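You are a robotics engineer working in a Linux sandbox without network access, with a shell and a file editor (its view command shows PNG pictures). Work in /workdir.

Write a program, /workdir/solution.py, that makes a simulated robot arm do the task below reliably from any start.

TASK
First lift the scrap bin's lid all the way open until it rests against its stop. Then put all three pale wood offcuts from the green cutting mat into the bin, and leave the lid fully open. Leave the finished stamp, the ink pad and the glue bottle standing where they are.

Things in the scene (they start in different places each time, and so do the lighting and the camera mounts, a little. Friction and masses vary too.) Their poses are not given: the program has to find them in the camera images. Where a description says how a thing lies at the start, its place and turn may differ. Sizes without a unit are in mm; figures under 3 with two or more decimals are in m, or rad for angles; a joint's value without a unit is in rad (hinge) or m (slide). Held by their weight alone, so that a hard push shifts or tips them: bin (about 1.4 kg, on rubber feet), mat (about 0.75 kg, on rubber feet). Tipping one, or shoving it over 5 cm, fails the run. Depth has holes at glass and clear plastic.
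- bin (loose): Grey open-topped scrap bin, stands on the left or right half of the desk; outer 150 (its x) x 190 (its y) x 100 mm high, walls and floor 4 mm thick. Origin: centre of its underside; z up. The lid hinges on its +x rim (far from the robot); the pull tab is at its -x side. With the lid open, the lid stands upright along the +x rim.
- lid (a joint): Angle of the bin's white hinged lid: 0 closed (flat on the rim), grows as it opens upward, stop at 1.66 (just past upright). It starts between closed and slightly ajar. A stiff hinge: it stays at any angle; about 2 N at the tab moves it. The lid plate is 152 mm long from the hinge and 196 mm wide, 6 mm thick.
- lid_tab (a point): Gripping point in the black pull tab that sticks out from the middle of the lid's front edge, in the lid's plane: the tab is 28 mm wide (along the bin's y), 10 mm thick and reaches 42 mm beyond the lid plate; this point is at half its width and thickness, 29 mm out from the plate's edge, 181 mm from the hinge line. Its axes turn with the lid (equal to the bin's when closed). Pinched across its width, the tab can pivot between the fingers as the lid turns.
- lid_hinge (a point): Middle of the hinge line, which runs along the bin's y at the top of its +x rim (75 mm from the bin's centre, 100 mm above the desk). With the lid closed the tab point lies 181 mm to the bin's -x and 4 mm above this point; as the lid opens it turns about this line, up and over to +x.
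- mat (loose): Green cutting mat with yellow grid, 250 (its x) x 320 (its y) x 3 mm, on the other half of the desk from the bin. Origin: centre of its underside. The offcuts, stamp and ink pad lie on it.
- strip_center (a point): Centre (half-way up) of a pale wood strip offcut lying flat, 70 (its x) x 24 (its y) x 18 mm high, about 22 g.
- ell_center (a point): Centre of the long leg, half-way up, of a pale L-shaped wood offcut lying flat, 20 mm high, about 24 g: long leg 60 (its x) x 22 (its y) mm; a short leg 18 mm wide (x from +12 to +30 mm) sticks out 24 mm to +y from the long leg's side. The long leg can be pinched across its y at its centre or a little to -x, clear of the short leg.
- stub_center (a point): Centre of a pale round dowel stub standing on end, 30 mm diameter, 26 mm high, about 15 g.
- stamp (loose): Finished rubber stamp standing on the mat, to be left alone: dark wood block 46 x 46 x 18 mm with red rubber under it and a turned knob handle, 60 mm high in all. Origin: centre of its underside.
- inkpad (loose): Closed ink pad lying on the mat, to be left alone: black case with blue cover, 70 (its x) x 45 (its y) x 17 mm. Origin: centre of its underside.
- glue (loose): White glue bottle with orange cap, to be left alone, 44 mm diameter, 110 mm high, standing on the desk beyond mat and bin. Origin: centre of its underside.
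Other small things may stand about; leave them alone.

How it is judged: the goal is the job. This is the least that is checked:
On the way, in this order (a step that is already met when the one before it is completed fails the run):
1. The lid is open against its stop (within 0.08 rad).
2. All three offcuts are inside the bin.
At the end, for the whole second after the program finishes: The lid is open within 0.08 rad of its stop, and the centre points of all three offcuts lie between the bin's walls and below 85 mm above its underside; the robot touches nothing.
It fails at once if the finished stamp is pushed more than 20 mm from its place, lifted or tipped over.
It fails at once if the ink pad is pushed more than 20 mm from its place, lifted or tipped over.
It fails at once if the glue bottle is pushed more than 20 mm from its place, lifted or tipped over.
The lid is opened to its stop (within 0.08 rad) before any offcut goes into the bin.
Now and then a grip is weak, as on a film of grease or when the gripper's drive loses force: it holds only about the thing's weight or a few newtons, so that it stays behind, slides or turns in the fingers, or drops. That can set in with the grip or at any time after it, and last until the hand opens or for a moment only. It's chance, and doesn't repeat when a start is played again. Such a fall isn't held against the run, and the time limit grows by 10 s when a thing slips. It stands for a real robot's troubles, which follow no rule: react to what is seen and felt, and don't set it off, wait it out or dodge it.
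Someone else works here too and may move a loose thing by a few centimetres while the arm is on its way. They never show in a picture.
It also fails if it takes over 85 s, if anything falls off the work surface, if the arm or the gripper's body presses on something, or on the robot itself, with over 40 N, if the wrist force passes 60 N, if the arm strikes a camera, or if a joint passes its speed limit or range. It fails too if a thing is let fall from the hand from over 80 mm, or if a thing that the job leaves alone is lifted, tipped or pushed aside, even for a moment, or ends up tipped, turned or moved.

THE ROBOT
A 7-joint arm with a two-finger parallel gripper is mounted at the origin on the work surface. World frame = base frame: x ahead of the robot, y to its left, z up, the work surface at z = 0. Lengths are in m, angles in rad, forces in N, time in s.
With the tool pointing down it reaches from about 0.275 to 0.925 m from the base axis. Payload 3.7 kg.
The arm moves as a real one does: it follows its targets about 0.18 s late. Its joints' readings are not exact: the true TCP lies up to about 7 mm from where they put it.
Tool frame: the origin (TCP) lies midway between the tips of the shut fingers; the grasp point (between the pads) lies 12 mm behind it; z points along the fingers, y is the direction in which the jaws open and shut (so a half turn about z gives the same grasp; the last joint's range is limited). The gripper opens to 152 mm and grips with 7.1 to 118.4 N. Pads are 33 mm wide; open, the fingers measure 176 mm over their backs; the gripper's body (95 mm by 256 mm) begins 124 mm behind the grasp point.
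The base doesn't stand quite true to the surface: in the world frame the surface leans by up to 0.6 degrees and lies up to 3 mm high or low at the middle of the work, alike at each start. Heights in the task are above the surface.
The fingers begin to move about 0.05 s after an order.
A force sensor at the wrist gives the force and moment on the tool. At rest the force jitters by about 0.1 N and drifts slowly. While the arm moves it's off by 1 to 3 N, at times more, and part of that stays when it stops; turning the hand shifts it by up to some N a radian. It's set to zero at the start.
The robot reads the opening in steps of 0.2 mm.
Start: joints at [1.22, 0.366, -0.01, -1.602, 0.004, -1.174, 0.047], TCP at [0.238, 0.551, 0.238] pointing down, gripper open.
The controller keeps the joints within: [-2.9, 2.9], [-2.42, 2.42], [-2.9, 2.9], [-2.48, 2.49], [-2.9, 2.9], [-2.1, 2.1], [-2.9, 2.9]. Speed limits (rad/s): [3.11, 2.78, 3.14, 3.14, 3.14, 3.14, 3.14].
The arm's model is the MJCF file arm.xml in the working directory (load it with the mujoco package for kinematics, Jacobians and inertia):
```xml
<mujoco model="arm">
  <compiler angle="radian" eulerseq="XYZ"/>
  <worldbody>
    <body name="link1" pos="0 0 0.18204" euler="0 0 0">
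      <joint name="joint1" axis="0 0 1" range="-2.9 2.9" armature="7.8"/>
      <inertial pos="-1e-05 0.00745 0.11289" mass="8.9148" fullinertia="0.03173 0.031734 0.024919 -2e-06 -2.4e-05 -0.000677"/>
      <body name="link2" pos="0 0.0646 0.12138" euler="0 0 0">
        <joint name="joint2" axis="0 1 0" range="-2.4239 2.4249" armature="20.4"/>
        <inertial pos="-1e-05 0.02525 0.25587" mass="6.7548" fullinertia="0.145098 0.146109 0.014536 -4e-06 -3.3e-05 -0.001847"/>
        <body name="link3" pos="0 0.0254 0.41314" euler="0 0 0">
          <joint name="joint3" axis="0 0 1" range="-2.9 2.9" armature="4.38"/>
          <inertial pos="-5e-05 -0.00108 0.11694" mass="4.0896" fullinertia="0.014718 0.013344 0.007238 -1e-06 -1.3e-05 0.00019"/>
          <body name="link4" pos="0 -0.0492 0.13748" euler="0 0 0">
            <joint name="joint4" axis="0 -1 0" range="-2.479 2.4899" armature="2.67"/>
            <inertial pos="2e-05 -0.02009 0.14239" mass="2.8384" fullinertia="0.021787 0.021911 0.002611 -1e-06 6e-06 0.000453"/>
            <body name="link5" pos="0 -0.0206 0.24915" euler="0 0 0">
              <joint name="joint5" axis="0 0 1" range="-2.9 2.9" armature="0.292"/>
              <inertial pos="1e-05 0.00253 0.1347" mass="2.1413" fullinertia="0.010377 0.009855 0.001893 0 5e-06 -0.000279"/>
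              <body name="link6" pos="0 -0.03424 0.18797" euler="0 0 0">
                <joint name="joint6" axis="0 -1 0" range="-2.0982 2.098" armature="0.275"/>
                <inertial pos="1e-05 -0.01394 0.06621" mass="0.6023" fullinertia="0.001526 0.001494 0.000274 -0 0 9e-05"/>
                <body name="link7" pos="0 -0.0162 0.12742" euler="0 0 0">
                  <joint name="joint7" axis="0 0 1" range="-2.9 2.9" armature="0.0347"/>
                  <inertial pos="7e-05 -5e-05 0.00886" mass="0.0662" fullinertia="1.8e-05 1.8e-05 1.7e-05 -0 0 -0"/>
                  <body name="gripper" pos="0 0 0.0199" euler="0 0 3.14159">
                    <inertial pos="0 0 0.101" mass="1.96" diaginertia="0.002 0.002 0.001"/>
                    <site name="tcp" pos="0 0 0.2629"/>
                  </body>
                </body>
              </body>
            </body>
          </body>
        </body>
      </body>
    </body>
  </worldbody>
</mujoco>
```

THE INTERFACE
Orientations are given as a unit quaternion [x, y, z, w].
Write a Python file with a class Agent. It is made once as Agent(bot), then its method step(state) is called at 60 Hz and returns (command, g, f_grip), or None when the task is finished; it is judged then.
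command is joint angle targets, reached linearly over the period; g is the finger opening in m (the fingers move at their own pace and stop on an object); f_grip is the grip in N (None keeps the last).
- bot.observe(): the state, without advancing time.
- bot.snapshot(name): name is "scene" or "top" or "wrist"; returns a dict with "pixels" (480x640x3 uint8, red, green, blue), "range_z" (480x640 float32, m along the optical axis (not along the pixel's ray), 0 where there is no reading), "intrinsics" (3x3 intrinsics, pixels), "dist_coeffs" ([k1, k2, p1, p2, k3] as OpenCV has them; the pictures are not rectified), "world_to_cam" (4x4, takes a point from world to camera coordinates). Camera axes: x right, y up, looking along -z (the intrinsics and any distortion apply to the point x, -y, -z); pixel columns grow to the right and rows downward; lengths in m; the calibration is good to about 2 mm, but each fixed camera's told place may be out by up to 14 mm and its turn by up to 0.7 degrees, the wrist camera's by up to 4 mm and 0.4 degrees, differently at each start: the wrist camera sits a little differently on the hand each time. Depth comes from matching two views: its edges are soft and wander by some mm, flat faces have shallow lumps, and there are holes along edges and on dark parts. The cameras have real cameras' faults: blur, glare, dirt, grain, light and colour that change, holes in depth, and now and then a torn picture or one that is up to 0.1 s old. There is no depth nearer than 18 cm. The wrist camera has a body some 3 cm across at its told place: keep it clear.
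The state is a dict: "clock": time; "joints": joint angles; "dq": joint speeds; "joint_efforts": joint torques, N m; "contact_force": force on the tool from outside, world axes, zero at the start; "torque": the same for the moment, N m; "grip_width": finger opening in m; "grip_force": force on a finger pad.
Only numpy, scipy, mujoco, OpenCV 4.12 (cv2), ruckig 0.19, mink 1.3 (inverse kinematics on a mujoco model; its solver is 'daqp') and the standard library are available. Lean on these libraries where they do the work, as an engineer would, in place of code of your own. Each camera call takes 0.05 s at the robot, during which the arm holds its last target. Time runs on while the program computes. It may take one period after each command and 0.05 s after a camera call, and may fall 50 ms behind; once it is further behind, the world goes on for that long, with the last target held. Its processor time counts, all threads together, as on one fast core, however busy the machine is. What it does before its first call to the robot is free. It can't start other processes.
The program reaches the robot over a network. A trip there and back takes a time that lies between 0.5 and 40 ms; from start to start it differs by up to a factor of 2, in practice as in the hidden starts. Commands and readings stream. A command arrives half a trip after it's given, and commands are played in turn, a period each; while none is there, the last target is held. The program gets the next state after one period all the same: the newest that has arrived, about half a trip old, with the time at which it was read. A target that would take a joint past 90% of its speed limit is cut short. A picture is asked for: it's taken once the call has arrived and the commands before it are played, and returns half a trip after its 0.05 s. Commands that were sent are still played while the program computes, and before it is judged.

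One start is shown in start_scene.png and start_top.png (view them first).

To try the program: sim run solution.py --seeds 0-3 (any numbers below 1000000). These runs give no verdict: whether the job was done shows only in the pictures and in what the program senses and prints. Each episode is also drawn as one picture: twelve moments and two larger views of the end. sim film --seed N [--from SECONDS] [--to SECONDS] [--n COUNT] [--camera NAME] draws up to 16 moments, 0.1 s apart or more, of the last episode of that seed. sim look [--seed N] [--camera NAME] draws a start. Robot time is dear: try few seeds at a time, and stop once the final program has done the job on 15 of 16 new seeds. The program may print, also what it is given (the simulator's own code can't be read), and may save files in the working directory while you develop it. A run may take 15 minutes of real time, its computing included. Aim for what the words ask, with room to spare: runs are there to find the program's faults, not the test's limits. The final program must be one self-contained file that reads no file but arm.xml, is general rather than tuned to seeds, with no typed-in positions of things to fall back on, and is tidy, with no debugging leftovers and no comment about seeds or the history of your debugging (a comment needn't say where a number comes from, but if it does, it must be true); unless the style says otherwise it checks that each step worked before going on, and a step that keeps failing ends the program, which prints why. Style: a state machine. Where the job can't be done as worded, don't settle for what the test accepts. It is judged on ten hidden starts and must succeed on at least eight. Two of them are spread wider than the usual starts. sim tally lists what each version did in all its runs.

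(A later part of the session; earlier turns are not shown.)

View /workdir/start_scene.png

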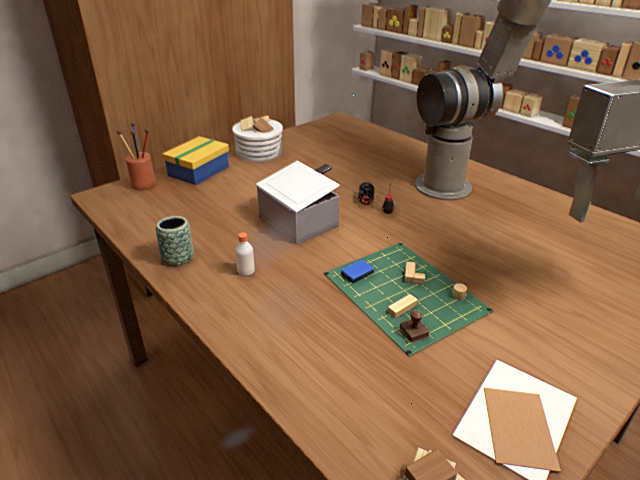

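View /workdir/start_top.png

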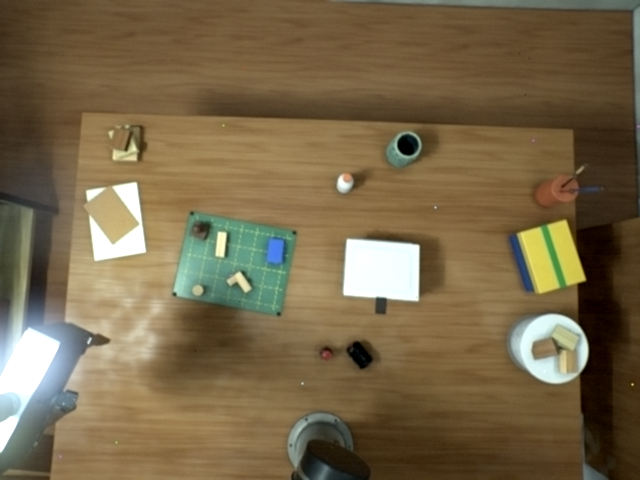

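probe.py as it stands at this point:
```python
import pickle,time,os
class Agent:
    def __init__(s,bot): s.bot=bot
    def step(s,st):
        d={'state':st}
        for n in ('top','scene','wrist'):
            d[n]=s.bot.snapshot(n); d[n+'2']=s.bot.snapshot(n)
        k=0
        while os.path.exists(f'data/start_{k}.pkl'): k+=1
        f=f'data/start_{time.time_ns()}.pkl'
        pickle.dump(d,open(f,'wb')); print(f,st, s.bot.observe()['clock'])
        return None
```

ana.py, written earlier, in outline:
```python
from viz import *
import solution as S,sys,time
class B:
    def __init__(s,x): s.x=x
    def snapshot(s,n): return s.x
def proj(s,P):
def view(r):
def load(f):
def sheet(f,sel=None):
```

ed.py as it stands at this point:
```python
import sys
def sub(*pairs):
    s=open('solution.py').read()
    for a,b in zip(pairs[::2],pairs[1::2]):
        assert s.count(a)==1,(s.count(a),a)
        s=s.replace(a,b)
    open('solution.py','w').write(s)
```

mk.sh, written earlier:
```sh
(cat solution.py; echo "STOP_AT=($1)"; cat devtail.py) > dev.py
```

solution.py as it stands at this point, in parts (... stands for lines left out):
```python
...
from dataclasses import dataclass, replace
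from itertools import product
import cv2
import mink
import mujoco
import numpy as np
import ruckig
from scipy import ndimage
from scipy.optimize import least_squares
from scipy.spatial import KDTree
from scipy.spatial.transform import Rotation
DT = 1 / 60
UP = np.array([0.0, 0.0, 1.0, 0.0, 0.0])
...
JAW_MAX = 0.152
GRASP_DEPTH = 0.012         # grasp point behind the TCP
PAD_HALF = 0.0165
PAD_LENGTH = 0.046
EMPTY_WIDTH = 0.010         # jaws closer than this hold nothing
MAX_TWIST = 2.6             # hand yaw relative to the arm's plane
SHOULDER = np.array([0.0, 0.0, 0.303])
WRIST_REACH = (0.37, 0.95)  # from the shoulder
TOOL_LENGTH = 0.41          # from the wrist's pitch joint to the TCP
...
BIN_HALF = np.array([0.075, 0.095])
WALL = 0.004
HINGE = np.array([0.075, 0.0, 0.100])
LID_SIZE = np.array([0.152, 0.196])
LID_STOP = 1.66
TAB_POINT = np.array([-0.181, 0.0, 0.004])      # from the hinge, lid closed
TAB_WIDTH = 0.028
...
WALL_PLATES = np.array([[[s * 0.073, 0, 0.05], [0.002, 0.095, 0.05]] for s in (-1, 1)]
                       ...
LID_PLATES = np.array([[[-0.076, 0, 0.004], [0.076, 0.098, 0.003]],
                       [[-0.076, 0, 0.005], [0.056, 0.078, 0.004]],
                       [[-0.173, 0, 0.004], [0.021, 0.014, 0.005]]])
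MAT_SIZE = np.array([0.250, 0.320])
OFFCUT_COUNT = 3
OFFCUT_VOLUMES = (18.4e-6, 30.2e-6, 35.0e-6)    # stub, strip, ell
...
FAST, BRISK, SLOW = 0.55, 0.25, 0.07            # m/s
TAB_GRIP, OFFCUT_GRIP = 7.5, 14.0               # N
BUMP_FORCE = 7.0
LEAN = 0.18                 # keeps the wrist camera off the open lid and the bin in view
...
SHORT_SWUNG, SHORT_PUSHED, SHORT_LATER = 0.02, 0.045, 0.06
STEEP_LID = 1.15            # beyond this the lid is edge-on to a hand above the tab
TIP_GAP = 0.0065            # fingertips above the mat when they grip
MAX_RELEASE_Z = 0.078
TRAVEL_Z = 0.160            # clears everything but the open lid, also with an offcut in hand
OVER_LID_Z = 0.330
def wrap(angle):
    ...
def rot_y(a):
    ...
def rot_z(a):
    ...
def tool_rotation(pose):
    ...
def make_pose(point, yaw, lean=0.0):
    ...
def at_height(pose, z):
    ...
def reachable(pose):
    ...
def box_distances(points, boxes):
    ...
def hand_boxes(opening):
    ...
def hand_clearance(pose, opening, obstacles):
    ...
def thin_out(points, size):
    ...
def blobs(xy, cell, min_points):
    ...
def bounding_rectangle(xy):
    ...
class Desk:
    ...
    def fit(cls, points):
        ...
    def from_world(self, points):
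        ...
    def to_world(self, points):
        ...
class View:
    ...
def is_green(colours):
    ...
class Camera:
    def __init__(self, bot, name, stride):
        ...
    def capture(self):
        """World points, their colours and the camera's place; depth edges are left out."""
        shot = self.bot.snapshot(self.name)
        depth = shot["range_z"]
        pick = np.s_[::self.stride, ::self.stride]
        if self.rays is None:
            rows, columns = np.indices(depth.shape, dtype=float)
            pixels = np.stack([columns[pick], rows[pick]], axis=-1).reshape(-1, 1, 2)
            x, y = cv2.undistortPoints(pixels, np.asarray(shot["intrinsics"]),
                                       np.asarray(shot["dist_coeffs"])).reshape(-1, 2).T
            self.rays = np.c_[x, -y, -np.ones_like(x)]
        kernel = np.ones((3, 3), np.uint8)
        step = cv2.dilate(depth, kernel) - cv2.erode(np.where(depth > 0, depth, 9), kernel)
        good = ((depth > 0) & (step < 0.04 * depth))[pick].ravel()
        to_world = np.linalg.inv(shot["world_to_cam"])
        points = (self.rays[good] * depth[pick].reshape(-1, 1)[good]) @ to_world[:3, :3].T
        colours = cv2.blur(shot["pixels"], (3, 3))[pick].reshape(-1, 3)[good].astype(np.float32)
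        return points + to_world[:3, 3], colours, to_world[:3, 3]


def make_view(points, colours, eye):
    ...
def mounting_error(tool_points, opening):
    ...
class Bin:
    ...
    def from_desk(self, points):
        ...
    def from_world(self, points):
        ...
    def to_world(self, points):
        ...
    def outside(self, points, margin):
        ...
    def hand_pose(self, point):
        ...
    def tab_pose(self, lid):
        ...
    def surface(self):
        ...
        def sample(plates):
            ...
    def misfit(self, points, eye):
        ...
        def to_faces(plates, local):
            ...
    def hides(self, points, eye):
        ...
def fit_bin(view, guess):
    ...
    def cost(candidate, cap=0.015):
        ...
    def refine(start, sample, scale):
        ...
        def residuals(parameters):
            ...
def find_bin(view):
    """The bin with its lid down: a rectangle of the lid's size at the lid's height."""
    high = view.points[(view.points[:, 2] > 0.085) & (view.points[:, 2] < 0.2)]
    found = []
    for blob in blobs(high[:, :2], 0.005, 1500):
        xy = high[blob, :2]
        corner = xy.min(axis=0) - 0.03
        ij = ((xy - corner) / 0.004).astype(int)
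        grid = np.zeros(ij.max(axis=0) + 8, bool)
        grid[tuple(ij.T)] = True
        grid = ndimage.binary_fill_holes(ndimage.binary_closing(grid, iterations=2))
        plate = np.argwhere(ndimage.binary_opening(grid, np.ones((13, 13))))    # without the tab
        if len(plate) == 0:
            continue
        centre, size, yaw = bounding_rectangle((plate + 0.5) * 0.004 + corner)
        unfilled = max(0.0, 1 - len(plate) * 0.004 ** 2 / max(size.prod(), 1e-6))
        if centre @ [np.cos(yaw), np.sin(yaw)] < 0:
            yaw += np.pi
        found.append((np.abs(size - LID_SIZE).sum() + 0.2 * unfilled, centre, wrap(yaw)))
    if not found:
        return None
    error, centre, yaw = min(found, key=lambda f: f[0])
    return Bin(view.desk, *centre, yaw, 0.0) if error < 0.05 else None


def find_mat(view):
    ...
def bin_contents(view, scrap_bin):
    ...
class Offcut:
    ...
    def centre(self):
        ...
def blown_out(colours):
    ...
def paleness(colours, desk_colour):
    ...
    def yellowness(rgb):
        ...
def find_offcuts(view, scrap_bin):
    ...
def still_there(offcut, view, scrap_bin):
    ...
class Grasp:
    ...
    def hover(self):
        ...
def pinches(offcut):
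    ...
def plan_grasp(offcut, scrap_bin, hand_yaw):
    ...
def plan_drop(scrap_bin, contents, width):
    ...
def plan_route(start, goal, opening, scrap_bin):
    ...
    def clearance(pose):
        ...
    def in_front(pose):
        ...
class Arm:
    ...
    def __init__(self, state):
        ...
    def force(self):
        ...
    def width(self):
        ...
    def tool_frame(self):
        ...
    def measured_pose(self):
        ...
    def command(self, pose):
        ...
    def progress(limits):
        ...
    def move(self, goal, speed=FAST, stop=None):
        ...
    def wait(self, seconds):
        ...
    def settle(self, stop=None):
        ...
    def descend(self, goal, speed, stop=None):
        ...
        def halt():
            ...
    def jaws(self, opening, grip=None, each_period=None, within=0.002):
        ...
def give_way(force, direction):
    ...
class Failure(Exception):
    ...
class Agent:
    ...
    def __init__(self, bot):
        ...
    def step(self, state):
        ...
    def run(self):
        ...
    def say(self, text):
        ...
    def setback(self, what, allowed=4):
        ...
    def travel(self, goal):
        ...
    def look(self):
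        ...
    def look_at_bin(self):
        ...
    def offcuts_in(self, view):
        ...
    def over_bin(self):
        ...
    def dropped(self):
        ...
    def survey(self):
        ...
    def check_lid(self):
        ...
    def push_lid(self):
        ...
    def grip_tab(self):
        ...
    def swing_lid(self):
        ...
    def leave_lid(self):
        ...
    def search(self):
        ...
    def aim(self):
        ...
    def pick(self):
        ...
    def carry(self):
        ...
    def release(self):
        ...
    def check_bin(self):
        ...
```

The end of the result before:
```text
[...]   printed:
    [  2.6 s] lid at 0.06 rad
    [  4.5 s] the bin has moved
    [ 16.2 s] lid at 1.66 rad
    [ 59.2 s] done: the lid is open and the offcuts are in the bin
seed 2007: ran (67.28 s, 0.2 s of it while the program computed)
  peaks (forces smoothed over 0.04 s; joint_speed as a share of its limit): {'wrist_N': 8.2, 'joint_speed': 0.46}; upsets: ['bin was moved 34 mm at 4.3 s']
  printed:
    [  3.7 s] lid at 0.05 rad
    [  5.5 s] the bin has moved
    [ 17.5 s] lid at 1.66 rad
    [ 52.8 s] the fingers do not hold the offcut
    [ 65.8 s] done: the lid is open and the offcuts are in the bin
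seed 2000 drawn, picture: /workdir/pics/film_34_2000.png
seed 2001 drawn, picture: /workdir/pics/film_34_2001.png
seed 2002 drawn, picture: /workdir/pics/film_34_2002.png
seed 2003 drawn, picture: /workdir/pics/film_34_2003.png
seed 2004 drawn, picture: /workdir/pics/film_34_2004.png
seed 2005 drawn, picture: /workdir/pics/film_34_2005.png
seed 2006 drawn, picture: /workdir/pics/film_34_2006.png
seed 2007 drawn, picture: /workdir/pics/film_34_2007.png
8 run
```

```bash
cd /workdir; export OPENBLAS_NUM_THREADS=1; mv data/start* old/; cat > probe.py <<'E'
import pickle,time
class Agent:
    def __init__(s,bot): s.bot=bot
    def step(s,st):
        f=f'data/start_{time.time_ns()}.pkl'
        pickle.dump([s.bot.snapshot('top') for _ in range(4)],open(f,'wb')); print(f)
E
sim run probe.py --seeds 2001,500,502,504,506,515,517,521 | grep -o "^seed [0-9]*\|data.*" | paste - -; cat > t11.py <<'E'
from ana import *
from scipy import ndimage
br=S.bounding_rectangle;rec=[]
def spy(xy): r=br(xy);rec.append((r[1]*1e3).round().tolist()+[round(len(xy)*16e-6/r[1].prod(),2)]);return r
S.bounding_rectangle=spy;T=[]
for f in sorted(glob.glob('data/start*')):
    print(f)
    for s in pickle.load(open(f,'rb')):
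        v=S.make_view(*S.Camera(B(s),'top',1).capture());rec.clear();b=S.find_bin(v);r1=list(rec);rec.clear();m=S.find_mat(v)
        print('  ',b and np.array([b.x,b.y,b.yaw]),r1,m is not None,rec)
        if b is None or m is None: T.append(np.hstack([bgr(s),hm(s)]))
if T: cv2.imwrite('m.png',np.vstack(T[:3]))
E
python t11.py
```

View /workdir/m.png

```text
seed 2001	data/start_1799221782270239868.pkl
seed 500	data/start_1799221782441222931.pkl
seed 502	data/start_1799221782362800427.pkl
seed 504	data/start_1799221782300817354.pkl
seed 506	data/start_1799221790991472875.pkl
seed 515	data/start_1799221793451797650.pkl
seed 517	data/start_1799221793411726747.pkl
seed 521	data/start_1799221793901514074.pkl
data/start_1799221782270239868.pkl
   [ 0.5563 -0.1715  0.1651] [[168.0, 168.0, np.float64(0.9)], [159.0, 180.0, np.float64(0.92)]] True [[245.0, 316.0, np.float64(1.62)]]
   [ 0.5552 -0.1803  0.1853] [[164.0, 168.0, np.float64(0.91)], [160.0, 195.0, np.float64(0.91)]] True [[245.0, 316.0, np.float64(1.62)]]
   [ 0.5541 -0.1823  0.1747] [[164.0, 172.0, np.float64(0.9)], [156.0, 201.0, np.float64(0.87)]] True [[245.0, 317.0, np.float64(1.61)]]
   None [[164.0, 172.0, np.float64(0.9)], [155.0, 198.0, np.float64(0.75)]] True [[245.0, 316.0, np.float64(1.62)]]
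data/start_1799221782300817354.pkl
   [ 0.5412 -0.2273  0.    ] [[164.0, 172.0, np.float64(0.9)], [156.0, 196.0, np.float64(0.96)]] True [[251.0, 321.0, np.float64(1.69)]]
   [ 0.5404 -0.2277  0.0666] [[168.0, 172.0, np.float64(0.88)], [160.0, 195.0, np.float64(0.95)]] True [[251.0, 322.0, np.float64(1.68)]]
   [ 0.5411 -0.2272  0.    ] [[168.0, 172.0, np.float64(0.89)], [156.0, 196.0, np.float64(0.97)], [127.0, 168.0, np.float64(0.9)]] True [[251.0, 323.0, np.float64(1.68)]]
   [ 0.542  -0.2301  0.    ] [[168.0, 176.0, np.float64(0.88)], [160.0, 196.0, np.float64(0.94)]] True [[251.0, 321.0, np.float64(1.67)]]
data/start_1799221782362800427.pkl
   [ 0.5911 -0.156   0.    ] [[172.0, 172.0, np.float64(0.88)], [152.0, 192.0, np.float64(0.91)]] True [[245.0, 315.0, np.float64(1.52)]]
   [ 0.5951 -0.1552  0.    ] [[172.0, 172.0, np.float64(0.89)], [152.0, 188.0, np.float64(0.96)]] True [[244.0, 316.0, np.float64(1.52)]]
   [ 0.5912 -0.1568  0.    ] [[168.0, 172.0, np.float64(0.89)], [152.0, 188.0, np.float64(0.98)]] True [[245.0, 316.0, np.float64(1.52)]]
   [ 0.5935 -0.1572  0.    ] [[172.0, 172.0, np.float64(0.89)], [148.0, 188.0, np.float64(0.97)]] True [[245.0, 315.0, np.float64(1.52)]]
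data/start_1799221782441222931.pkl
   [ 0.5192 -0.2742 -0.0294] [[164.0, 168.0, np.float64(0.9)], [150.0, 194.0, np.float64(0.98)]] True [[242.0, 314.0, np.float64(1.52)]]
   [ 0.5164 -0.2731  0.    ] [[168.0, 168.0, np.float64(0.9)], [144.0, 188.0, np.float64(1.02)]] True [[242.0, 314.0, np.float64(1.53)]]
   [ 0.5165 -0.2734  0.    ] [[164.0, 168.0, np.float64(0.91)], [152.0, 188.0, np.float64(1.0)]] True [[242.0, 313.0, np.float64(1.53)]]
   [ 0.5205 -0.2715  0.    ] [[164.0, 168.0, np.float64(0.9)], [148.0, 184.0, np.float64(1.02)]] True [[242.0, 314.0, np.float64(1.54)]]
data/start_1799221790991472875.pkl
   [ 0.5237  0.2813 -0.05  ] [[160.0, 172.0, np.float64(0.89)], [151.0, 195.0, np.float64(0.94)]] True [[243.0, 315.0, np.float64(1.56)]]
   [0.5214 0.2842 0.    ] [[148.0, 164.0, np.float64(0.87)], [160.0, 196.0, np.float64(0.95)]] True [[242.0, 315.0, np.float64(1.48)]]
   [0.52  0.277 0.   ] [[168.0, 168.0, np.float64(0.9)], [156.0, 192.0, np.float64(0.96)]] True [[242.0, 314.0, np.float64(1.53)]]
   None [[168.0, 172.0, np.float64(0.88)], [152.0, 184.0, np.float64(0.73)]] True [[242.0, 315.0, np.float64(1.39)]]
data/start_1799221793411726747.pkl
   [ 0.6036 -0.1522 -0.1244] [[168.0, 168.0, np.float64(0.89)], [159.0, 193.0, np.float64(0.95)]] True [[248.0, 319.0, np.float64(1.61)]]
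   [ 0.6047 -0.1499 -0.1244] [[168.0, 172.0, np.float64(0.88)], [160.0, 192.0, np.float64(0.95)]] True [[249.0, 319.0, np.float64(1.59)]]
   [ 0.6037 -0.1521 -0.0666] [[172.0, 172.0, np.float64(0.86)], [161.0, 195.0, np.float64(0.94)]] True [[249.0, 320.0, np.float64(1.61)]]
   [ 0.604  -0.1519 -0.1566] [[168.0, 172.0, np.float64(0.87)], [164.0, 195.0, np.float64(0.93)]] True [[247.0, 319.0, np.float64(1.62)]]
data/start_1799221793451797650.pkl
   [ 0.6452 -0.1996  0.2268] [[168.0, 172.0, np.float64(0.89)], [164.0, 196.0, np.float64(0.91)]] True [[256.0, 325.0, np.float64(1.6)]]
   [ 0.6449 -0.1991  0.1974] [[168.0, 172.0, np.float64(0.88)], [164.0, 195.0, np.float64(0.91)]] True [[256.0, 326.0, np.float64(1.6)]]
   [ 0.6439 -0.1985  0.1974] [[172.0, 172.0, np.float64(0.88)], [164.0, 195.0, np.float64(0.91)]] True [[255.0, 325.0, np.float64(1.61)]]
   [ 0.6431 -0.2001  0.245 ] [[168.0, 172.0, np.float64(0.89)], [166.0, 196.0, np.float64(0.91)]] True [[257.0, 325.0, np.float64(1.6)]]
data/start_1799221793901514074.pkl
   None [[164.0, 172.0, np.float64(0.89)], [160.0, 172.0, np.float64(0.85)]] True [[249.0, 318.0, np.float64(1.53)]]
   None [[164.0, 176.0, np.float64(0.89)], [129.0, 198.0, np.float64(0.82)]] True [[250.0, 320.0, np.float64(1.53)]]
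   [ 0.6276 -0.1455  0.    ] [[164.0, 176.0, np.float64(0.88)], [140.0, 200.0, np.float64(0.85)]] True [[249.0, 318.0, np.float64(1.54)]]
   [ 0.6158 -0.1451 -0.2111] [[168.0, 172.0, np.float64(0.88)], [136.0, 156.0, np.float64(0.91)], [158.0, 197.0, np.float64(0.88)]] True [[249.0, 319.0, np.float64(1.54)]]
```

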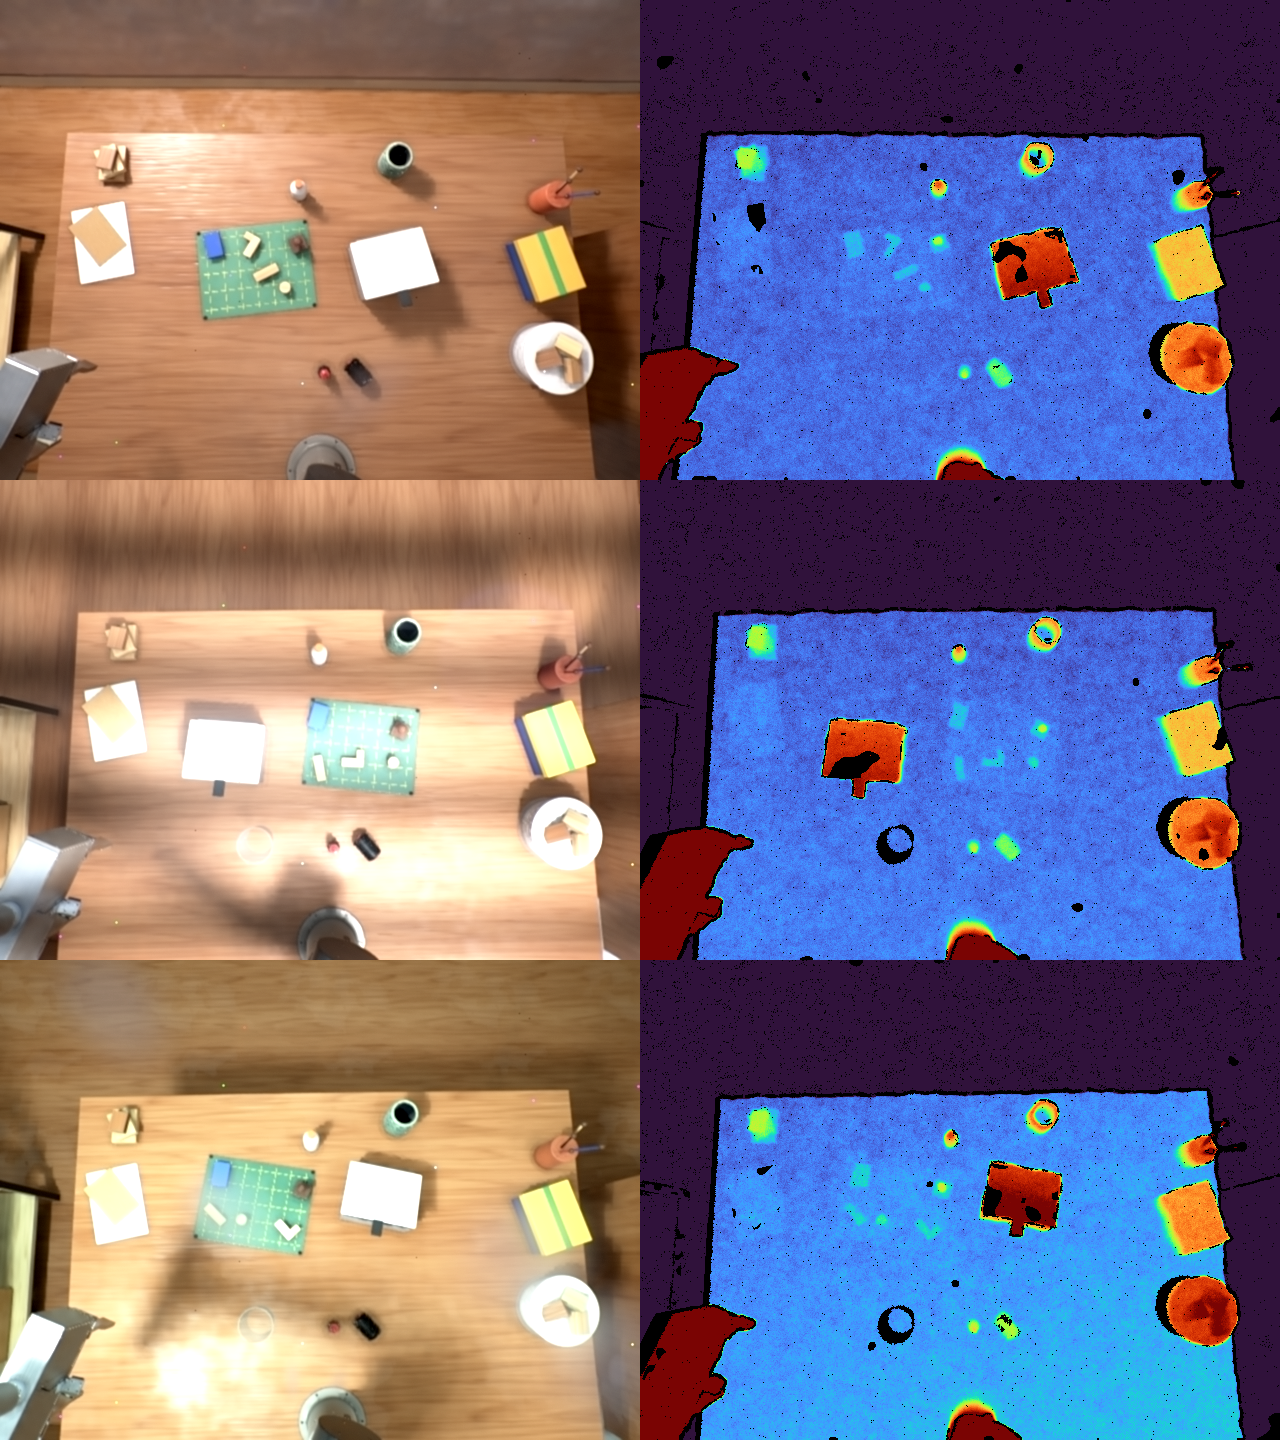

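```bash
cd /workdir; export OPENBLAS_NUM_THREADS=1; cat > t12.py <<'E'
from ana import *
for f in sorted(glob.glob('data/start*')):
    s=pickle.load(open(f,'rb'))[0];m=(s['range_z']==0);print([int((m&(s['pixels'].min(2)>t)).sum()) for t in (200,220,240)],end=' ')
print()
T=[]
for f in ('9274519','9274448','94599680','98103177','9275046'):
    R=load(f'old/run_{f}.pkl')['shots']
    print([int(((r['shot']['range_z']==0)&(r['shot']['pixels'].min(2)>220)).sum()) for r in R if r['name']=='wrist'])
    if f in('9274519','98103177'): T.append(np.hstack([hm(r['shot'])[:370] for r in R[4:7]]))
cv2.imwrite('m.png',np.vstack(T))
E
python t12.py
```

View /workdir/m.png

```text
[2256, 2096, 1937] [506, 339, 131] [446, 423, 398] [1, 0, 0] [1667, 1287, 931] [97, 62, 19] [79, 22, 0] [2217, 1817, 1548] 
[2369, 1799, 2332, 7963, 10470, 5111, 7822, 9722, 367, 4098, 6109, 9044, 8575, 1747, 5302, 5590, 7870, 317, 560, 6889, 9396]
[20, 21, 39, 20, 0, 0, 1, 14, 2, 15, 201, 97, 0, 0, 471, 92, 113, 44, 28, 60, 97]
[115, 167, 171, 17, 58, 46, 220, 72, 18, 23, 239, 306, 57, 23, 267, 219, 0, 0, 307, 233]
[95, 63, 188, 1122, 2603, 3290, 1371, 1133, 1136, 1261, 1134, 1264, 1241, 1263, 1221, 1200, 1115]
[49, 56, 43, 87, 70, 27, 183, 68, 56, 51, 902, 657, 27, 26, 929, 671, 44, 90, 871, 622]
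```

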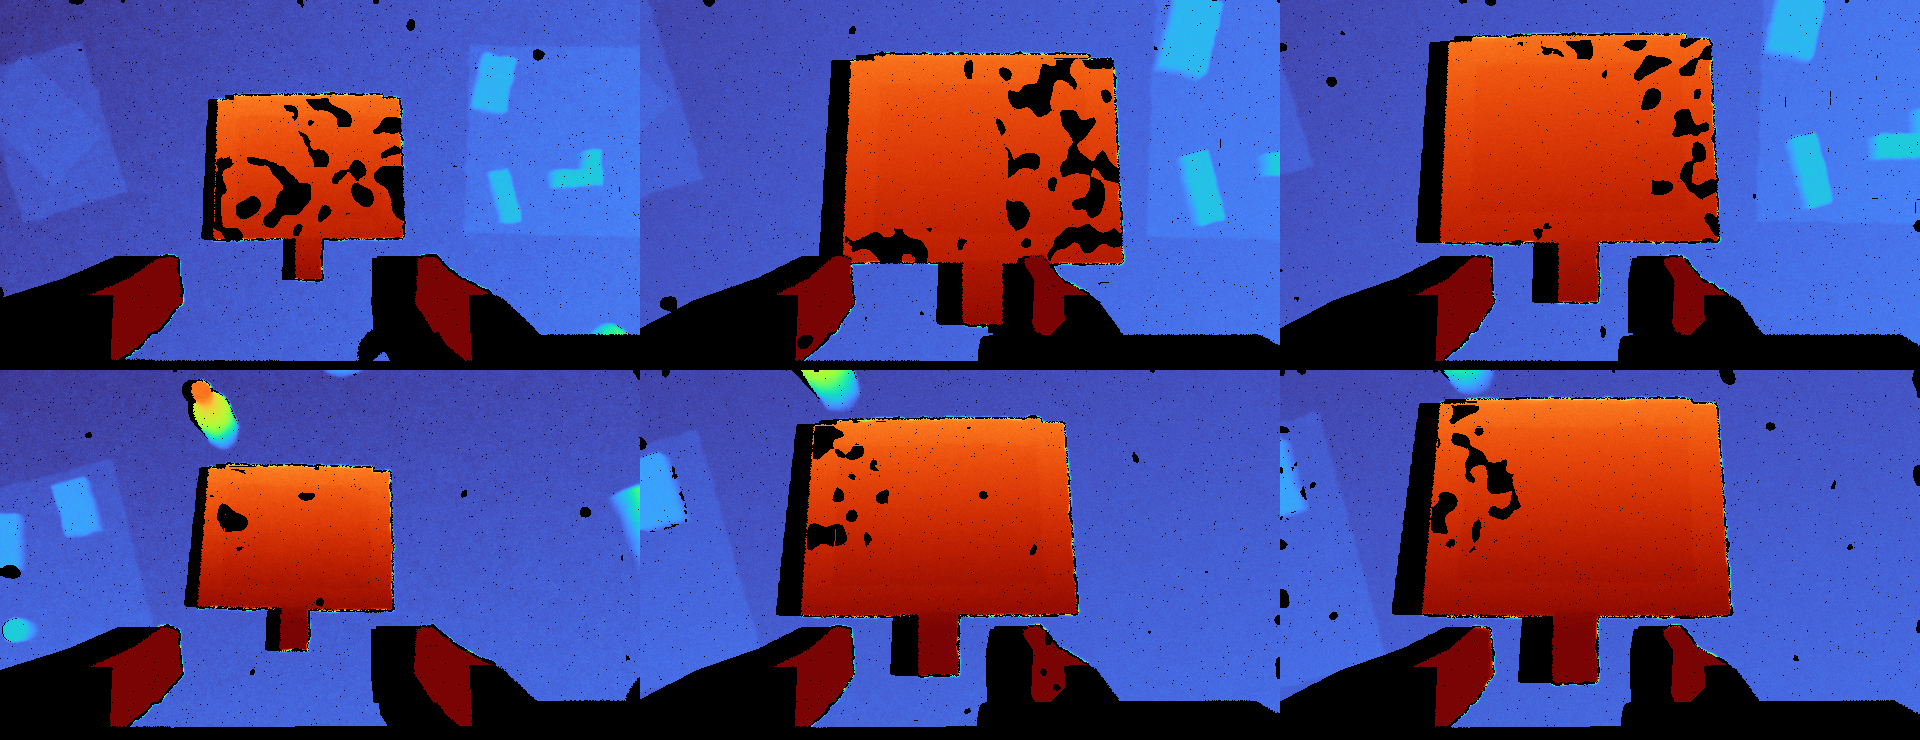

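```bash
cd /workdir; export OPENBLAS_NUM_THREADS=1; cat > e15.py <<'E'
from ed import sub
sub('''        depth = shot["range_z"]
''','''        depth = shot["range_z"]
        bright = cv2.inRange(shot["pixels"], (220, 220, 220), (255, 255, 255)) > 0
        for _ in range(2):      # glare leaves holes in the depth, at other places in each picture
            if np.count_nonzero(bright & (depth == 0)) > 500:
                depth = np.where(depth > 0, depth, self.bot.snapshot(self.name)["range_z"])
''',
'''        if len(plate) == 0:
            continue
        centre, size, yaw = bounding_rectangle((plate + 0.5) * 0.004 + corner)
''','''        if len(plate) == 0:
            continue
        plate = (plate + 0.5) * 0.004 + corner
        centre, size, yaw = bounding_rectangle(plate)
        if np.linalg.norm(plate - centre, axis=1).max() < 0.104:
            continue        # no corners as far out as the lid's
''',
'if error < 0.05 else','if error < 0.06 else')
E
python e15.py; cat > t11.py <<'E'
from ana import *
br=S.bounding_rectangle;rec=[]
def spy(xy): r=br(xy);rec.append((r[1]*1e3).round().tolist()+[round(float(np.linalg.norm(xy-r[0],axis=1).max()*1e3))]);return r
S.bounding_rectangle=spy
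class Q:
    def __init__(s,L,i): s.L=L;s.i=i-1
    def snapshot(s,n): s.i+=1;return s.L[s.i%len(s.L)]
for f in sorted(glob.glob('data/start*')):
    L=pickle.load(open(f,'rb'))
    for i in range(4):
        v=S.make_view(*S.Camera(Q(L,i),'top',1).capture());rec.clear();b=S.find_bin(v)
        print('  ',b and np.array([b.x,b.y,b.yaw]),rec,S.find_mat(v) is not None)
E
python t11.py
```

```text
   [ 0.5528 -0.1808  0.2537] [[168.0, 168.0, 97], [159.0, 200.0, 119], [245.0, 316.0, 193]] True
   [ 0.5549 -0.1823  0.2111] [[164.0, 168.0, 95], [157.0, 198.0, 116], [245.0, 316.0, 193]] True
   [ 0.5548 -0.1811  0.2311] [[168.0, 172.0, 96], [156.0, 199.0, 115], [245.0, 317.0, 193]] True
   [ 0.5556 -0.178   0.1419] [[168.0, 168.0, 95], [160.0, 192.0, 116], [245.0, 316.0, 193]] True
   [ 0.5412 -0.2273  0.    ] [[164.0, 172.0, 94], [156.0, 196.0, 119], [251.0, 321.0, 196]] True
   [ 0.5404 -0.2277  0.0666] [[168.0, 172.0, 97], [160.0, 195.0, 119], [251.0, 322.0, 196]] True
   [ 0.5411 -0.2272  0.    ] [[168.0, 172.0, 98], [156.0, 196.0, 119], [127.0, 168.0, 93], [251.0, 323.0, 196]] True
   [ 0.542  -0.2301  0.    ] [[168.0, 176.0, 97], [160.0, 196.0, 120], [251.0, 321.0, 196]] True
   [ 0.5911 -0.156   0.    ] [[172.0, 172.0, 99], [152.0, 192.0, 120], [245.0, 315.0, 192]] True
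   [ 0.5931 -0.1565  0.    ] [[168.0, 172.0, 98], [148.0, 188.0, 120], [244.0, 316.0, 191]] True
   [ 0.5912 -0.1568  0.    ] [[168.0, 172.0, 98], [152.0, 188.0, 121], [245.0, 316.0, 193]] True
   [ 0.5935 -0.1572  0.    ] [[172.0, 172.0, 97], [148.0, 188.0, 120], [245.0, 315.0, 192]] True
   [ 0.5192 -0.2742 -0.0294] [[164.0, 168.0, 96], [150.0, 194.0, 119], [242.0, 314.0, 190]] True
   [ 0.5164 -0.2731  0.    ] [[168.0, 168.0, 97], [144.0, 188.0, 118], [242.0, 314.0, 190]] True
   [ 0.5165 -0.2734  0.    ] [[164.0, 168.0, 95], [152.0, 188.0, 118], [242.0, 313.0, 190]] True
   [ 0.5205 -0.2715  0.    ] [[164.0, 168.0, 98], [148.0, 184.0, 118], [242.0, 314.0, 192]] True
   [0.5223 0.2828 0.    ] [[168.0, 168.0, 95], [152.0, 196.0, 118], [243.0, 315.0, 192]] True
   [0.5203 0.2801 0.    ] [[164.0, 172.0, 97], [156.0, 196.0, 119], [242.0, 315.0, 191]] True
   [0.522 0.279 0.   ] [[168.0, 168.0, 96], [152.0, 196.0, 118], [242.0, 314.0, 193]] True
   [0.5222 0.2828 0.    ] [[164.0, 168.0, 97], [152.0, 196.0, 118], [125.0, 160.0, 95], [242.0, 315.0, 192]] True
   [ 0.6036 -0.1522 -0.1244] [[168.0, 168.0, 95], [159.0, 193.0, 119], [248.0, 319.0, 195]] True
   [ 0.6047 -0.1499 -0.1244] [[168.0, 172.0, 97], [160.0, 192.0, 121], [249.0, 319.0, 194]] True
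   [ 0.6037 -0.1521 -0.0666] [[172.0, 172.0, 94], [161.0, 195.0, 118], [249.0, 320.0, 195]] True
   [ 0.604  -0.1519 -0.1566] [[168.0, 172.0, 95], [164.0, 195.0, 118], [247.0, 319.0, 195]] True
   [ 0.6452 -0.1996  0.2268] [[168.0, 172.0, 98], [164.0, 196.0, 119], [256.0, 325.0, 197]] True
   [ 0.6449 -0.1991  0.1974] [[168.0, 172.0, 98], [164.0, 195.0, 112], [256.0, 326.0, 198]] True
   [ 0.6439 -0.1985  0.1974] [[172.0, 172.0, 94], [164.0, 195.0, 118], [255.0, 325.0, 197]] True
   [ 0.6431 -0.2001  0.245 ] [[168.0, 172.0, 99], [166.0, 196.0, 118], [257.0, 325.0, 198]] True
   [ 0.6139 -0.1449 -0.1882] [[164.0, 172.0, 94], [155.0, 193.0, 112], [249.0, 318.0, 195]] True
   [ 0.6153 -0.1441 -0.1974] [[164.0, 176.0, 97], [155.0, 198.0, 112], [250.0, 320.0, 196]] True
   [ 0.6154 -0.1436 -0.1419] [[168.0, 168.0, 94], [156.0, 195.0, 113], [249.0, 318.0, 195]] True
   [ 0.6149 -0.1452 -0.2187] [[168.0, 168.0, 95], [154.0, 193.0, 114], [249.0, 319.0, 195]] True
```

```bash
cd /workdir; md5sum solution.py; sim run solution.py --seeds 3000-3015 > f2.txt; grep -v "in the bin (\|in sight\|printed\|drawn" f2.txt | sed 's/(forces smoothed.*limit)//'; grep "3 in the bin" f2.txt; python - <<'E'
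import cv2,re,numpy as np
F=re.findall(r'picture: (\S+)',open('f2.txt').read());T=[]
for f in F:
    im=cv2.imread(f);w=cv2.resize(im[675:1010,:600],(403,225));t=im[675:,600:][120:345,100:500]
    a=cv2.resize(im[:225,:300],(150,112));x=np.hstack([w,t]);cv2.putText(x,f[-8:-4],(5,40),0,.8,(0,255,255),2);T.append(x)
cv2.imwrite('m.png',np.vstack([np.hstack(T[i:i+2]) for i in range(0,16,2)]))
E
```

View /workdir/m.png

```text
a63aa785d023c29e964c36e8b2943d60  solution.py
seed 3000: ran (65.16 s)
  peaks : {'wrist_N': 7.62, 'joint_speed': 0.41}; upsets: ['bin was moved 17 mm at 4.2 s']
    [  3.5 s] lid at 0.14 rad
    [  5.2 s] the bin has moved
    [ 17.0 s] lid at 1.65 rad
    [ 51.4 s] the fingers do not hold the offcut
    [ 63.7 s] done: the lid is open and the offcuts are in the bin
seed 3001: ran (61.44 s, 0.24 s of it while the program computed)
  peaks : {'wrist_N': 7.74, 'joint_speed': 0.54}
    [  3.9 s] lid at 0.05 rad
    [ 16.4 s] lid at 1.66 rad
    [ 60.0 s] done: the lid is open and the offcuts are in the bin
seed 3002: ran (62.53 s, 0.11 s of it while the program computed)
  peaks : {'wrist_N': 7.95, 'joint_speed': 0.73}
    [  3.9 s] lid at 0.24 rad
    [ 16.0 s] lid at 1.66 rad
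    [ 61.0 s] done: the lid is open and the offcuts are in the bin
seed 3003: ran (61.18 s, 0.33 s of it while the program computed)
  peaks : {'wrist_N': 7.78, 'joint_speed': 0.73}
    [  3.0 s] lid at 0.06 rad
    [ 15.6 s] lid at 1.66 rad
    [ 59.5 s] done: the lid is open and the offcuts are in the bin
seed 3004: ran (65.74 s, 0.17 s of it while the program computed)
  peaks : {'wrist_N': 8.14, 'joint_speed': 0.7}
    [  3.0 s] lid at 0.29 rad
    [ 15.1 s] lid at 1.67 rad
    [ 51.0 s] the fingers do not hold the offcut
    [ 64.1 s] done: the lid is open and the offcuts are in the bin
seed 3005: ran (72.01 s, 0.83 s of it while the program computed)
  peaks : {'wrist_N': 7.31, 'joint_speed': 0.67}; upsets: ['bin was moved 35 mm at 5.5 s']
    [  4.3 s] lid at 0.30 rad
    [  6.0 s] the bin has moved
    [ 17.4 s] lid at 1.66 rad
    [ 25.7 s] the fingers do not hold the offcut
    [ 31.1 s] the fingers do not hold the offcut
    [ 70.4 s] done: the lid is open and the offcuts are in the bin
seed 3006: ran (66.13 s, 0.27 s of it while the program computed)
  peaks : {'wrist_N': 8.59, 'joint_speed': 0.68}; upsets: ['bin was moved 27 mm at 4.6 s']
    [  3.6 s] lid at 0.25 rad
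    [  5.4 s] the bin has moved
    [ 17.1 s] lid at 1.66 rad
    [ 34.2 s] the offcut needs another approach
    [ 52.8 s] the fingers do not hold the offcut
    [ 64.7 s] done: the lid is open and the offcuts are in the bin
seed 3007: ran (61.92 s, 0.12 s of it while the program computed)
  peaks : {'wrist_N': 7.45, 'joint_speed': 0.44}; upsets: ['bin was moved 22 mm at 4.6 s']
    [  3.7 s] lid at 0.09 rad
    [  5.5 s] the bin has moved
    [ 17.4 s] lid at 1.65 rad
    [ 60.3 s] done: the lid is open and the offcuts are in the bin
seed 3008: ran (66.64 s, 0.44 s of it while the program computed)
  peaks : {'wrist_N': 7.76, 'joint_speed': 0.72}; upsets: ['bin was moved 26 mm at 4.3 s']
    [  3.6 s] lid at 0.19 rad
    [  5.3 s] the bin has moved
    [ 17.2 s] lid at 1.66 rad
    [ 24.9 s] the fingers do not hold the offcut
    [ 65.2 s] done: the lid is open and the offcuts are in the bin
seed 3009: ran (65.9 s, 1.31 s of it while the program computed)
  peaks : {'wrist_N': 8.31, 'joint_speed': 0.7}; upsets: ['bin was moved 21 mm at 4.9 s']
    [  4.1 s] lid at 0.03 rad
    [  6.3 s] the bin has moved
    [ 19.3 s] lid at 1.66 rad
    [ 64.3 s] done: the lid is open and the offcuts are in the bin
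seed 3010: ran (59.99 s)
  peaks : {'wrist_N': 8.63, 'joint_speed': 0.48}; upsets: ['bin was moved 18 mm at 4.1 s']
    [  3.5 s] lid at 0.09 rad
    [  5.3 s] the bin has moved
    [ 17.1 s] lid at 1.66 rad
    [ 58.4 s] done: the lid is open and the offcuts are in the bin
seed 3011: ran (62.18 s, 1.36 s of it while the program computed)
  peaks : {'wrist_N': 7.29, 'joint_speed': 0.39}; upsets: ['bin was moved 27 mm at 5.0 s']
    [  4.4 s] lid at 0.18 rad
    [  6.2 s] the bin has moved
    [ 17.9 s] lid at 1.66 rad
    [ 60.7 s] done: the lid is open and the offcuts are in the bin
seed 3012: ran (60.88 s, 0.4 s of it while the program computed)
  peaks : {'wrist_N': 8.19, 'joint_speed': 0.46}
    [  4.0 s] lid at 0.24 rad
    [ 16.1 s] lid at 1.65 rad
    [ 59.2 s] done: the lid is open and the offcuts are in the bin
seed 3013: ran (59.84 s, 0.33 s of it while the program computed)
  peaks : {'wrist_N': 7.86, 'joint_speed': 0.41}
    [  3.8 s] lid at 0.08 rad
    [ 16.3 s] lid at 1.66 rad
    [ 58.3 s] done: the lid is open and the offcuts are in the bin
seed 3014: ran (61.24 s, 0.26 s of it while the program computed)
  peaks : {'wrist_N': 7.42, 'joint_speed': 0.69}; upsets: ['bin was moved 22 mm at 4.1 s']
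    [  3.6 s] lid at 0.00 rad
    [  5.4 s] the bin has moved
    [ 17.3 s] lid at 1.66 rad
    [ 59.6 s] done: the lid is open and the offcuts are in the bin
seed 3015: ran (60.02 s, 0.42 s of it while the program computed)
  peaks : {'wrist_N': 9.03, 'joint_speed': 0.51}; upsets: ['bin was moved 17 mm at 4.2 s']
    [  3.8 s] lid at 0.20 rad
    [  5.5 s] the bin has moved
    [ 16.9 s] lid at 1.66 rad
    [ 58.4 s] done: the lid is open and the offcuts are in the bin
16 run
    [ 63.7 s] 3 in the bin (101 cm3), lid at 1.65 rad
    [ 60.0 s] 3 in the bin (76 cm3), lid at 1.66 rad
    [ 61.0 s] 3 in the bin (93 cm3), lid at 1.65 rad
    [ 59.5 s] 3 in the bin (79 cm3), lid at 1.67 rad
    [ 64.1 s] 3 in the bin (90 cm3), lid at 1.66 rad
    [ 70.4 s] 3 in the bin (80 cm3), lid at 1.65 rad
    [ 64.7 s] 3 in the bin (81 cm3), lid at 1.66 rad
    [ 60.3 s] 3 in the bin (85 cm3), lid at 1.65 rad
    [ 65.2 s] 3 in the bin (90 cm3), lid at 1.65 rad
    [ 64.3 s] 3 in the bin (78 cm3), lid at 1.66 rad
    [ 58.4 s] 3 in the bin (89 cm3), lid at 1.65 rad
    [ 60.7 s] 3 in the bin (86 cm3), lid at 1.66 rad
    [ 59.2 s] 3 in the bin (96 cm3), lid at 1.65 rad
    [ 58.3 s] 3 in the bin (81 cm3), lid at 1.65 rad
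    [ 59.6 s] 3 in the bin (89 cm3), lid at 1.66 rad
    [ 58.4 s] 3 in the bin (79 cm3), lid at 1.66 rad
```

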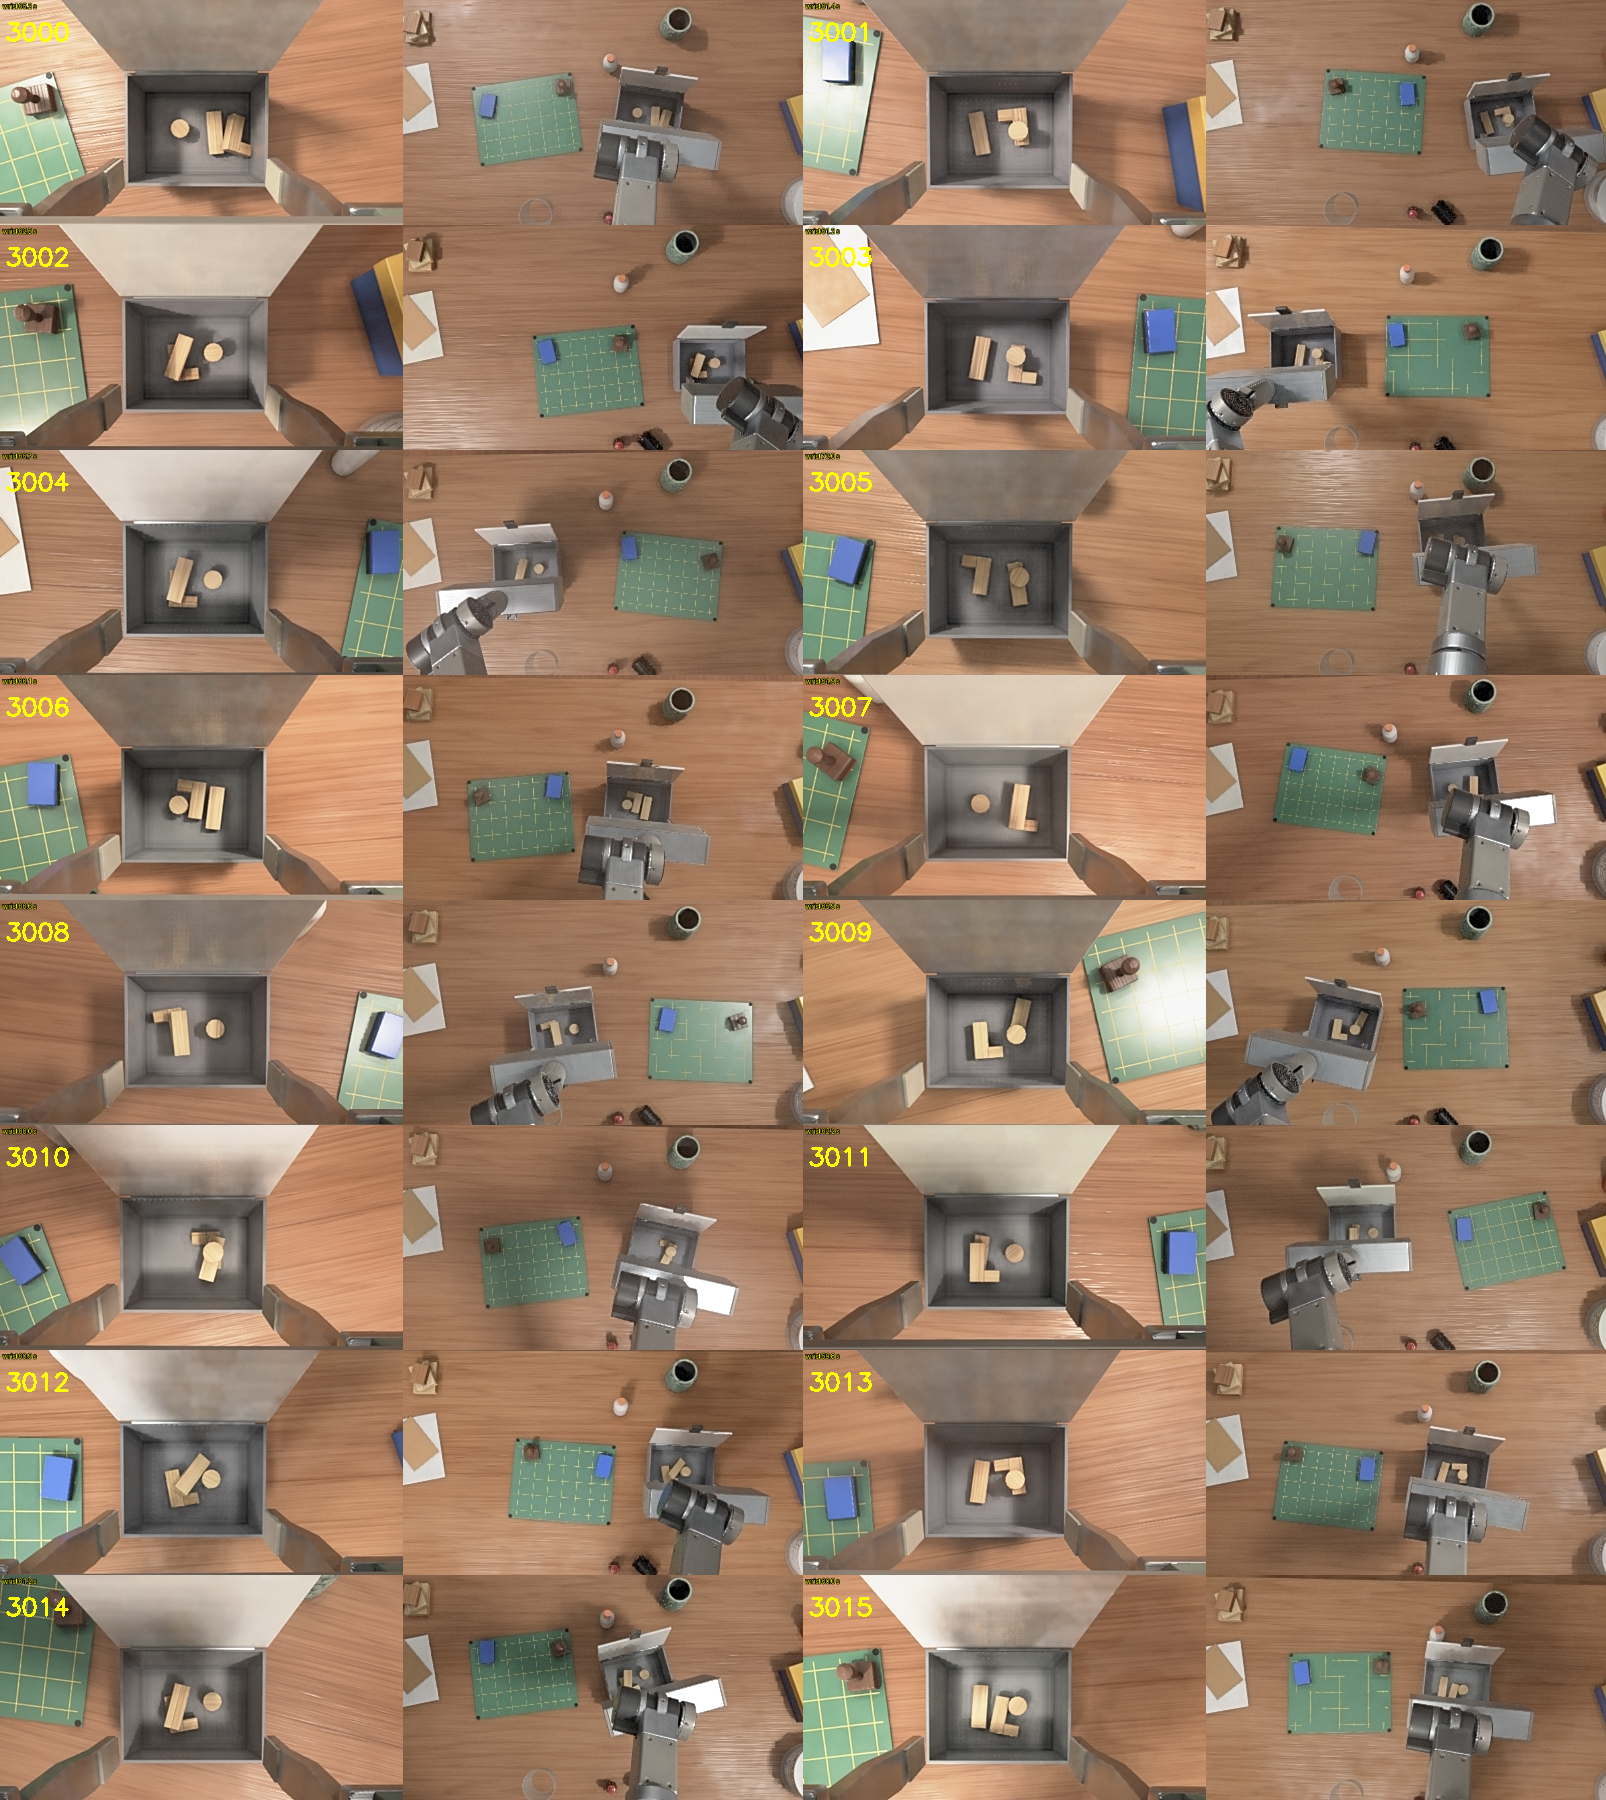

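```bash
cd /workdir; sim tally; rm -rf old data __pycache__ e[0-9]*.py t[0-9]*.py ed.py dev.py devtail.py faults.py bump.py probe.py ana.py pk.py viz.py mk.sh m.png m2.png *.txt; md5sum solution.py; wc -l solution.py; grep -n -i "seed\|debug\|pickle\|open(" solution.py; ls
```

```text
versions 1-2: 5 runs
version 3, dev.py: 1 runs, on seeds 2; peak wrist force 64 N, highest fall 0 mm, largest shift of a thing to be left alone 0 mm
version 4, dev.py: 1 runs, on seeds 2; peak wrist force 67 N, highest fall 0 mm, largest shift of a thing to be left alone 0 mm
version 5, dev.py: 4 runs, on seeds 2-5; peak wrist force 17 N, highest fall 5 mm, largest shift of a thing to be left alone 0 mm
version 6, dev.py: 2 runs, on seeds 6-7; peak wrist force 16 N, highest fall 89 mm, largest shift of a thing to be left alone 0 mm
version 7, dev.py: 2 runs, on seeds 7-8; peak wrist force 8 N, highest fall 158 mm, largest shift of a thing to be left alone 0 mm
version 8, solution.py: 4 runs, on seeds 100-103; peak wrist force 8 N, highest fall 18 mm, largest shift of a thing to be left alone 0 mm
version 9, dev.py: 4 runs, on seeds 506,515,517,521; peak wrist force 8 N, highest fall 18 mm, largest shift of a thing to be left alone 0 mm
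version 10, dev.py: 2 runs, on seeds 508,514; peak wrist force 12 N, highest fall 104 mm, largest shift of a thing to be left alone 0 mm
version 11, dev.py: 1 runs, on seeds 514; peak wrist force 9 N, highest fall 102 mm, largest shift of a thing to be left alone 0 mm
version 12, solution.py: 8 runs, on seeds 2000-2007; peak wrist force 9 N, highest fall 27 mm, largest shift of a thing to be left alone 0 mm
version 13, probe.py: 8 runs, on seeds 500,502,504,506,515,517,521,2001; peak wrist force 0 N, highest fall 0 mm, largest shift of a thing to be left alone 0 mm
version 14, solution.py as it stands: 16 runs, on seeds 3000-3015; peak wrist force 9 N, highest fall 22 mm, largest shift of a thing to be left alone 0 mm
a63aa785d023c29e964c36e8b2943d60  solution.py
1041 solution.py
arm.xml
pics
solution.py
start_scene.png
start_top.png
```

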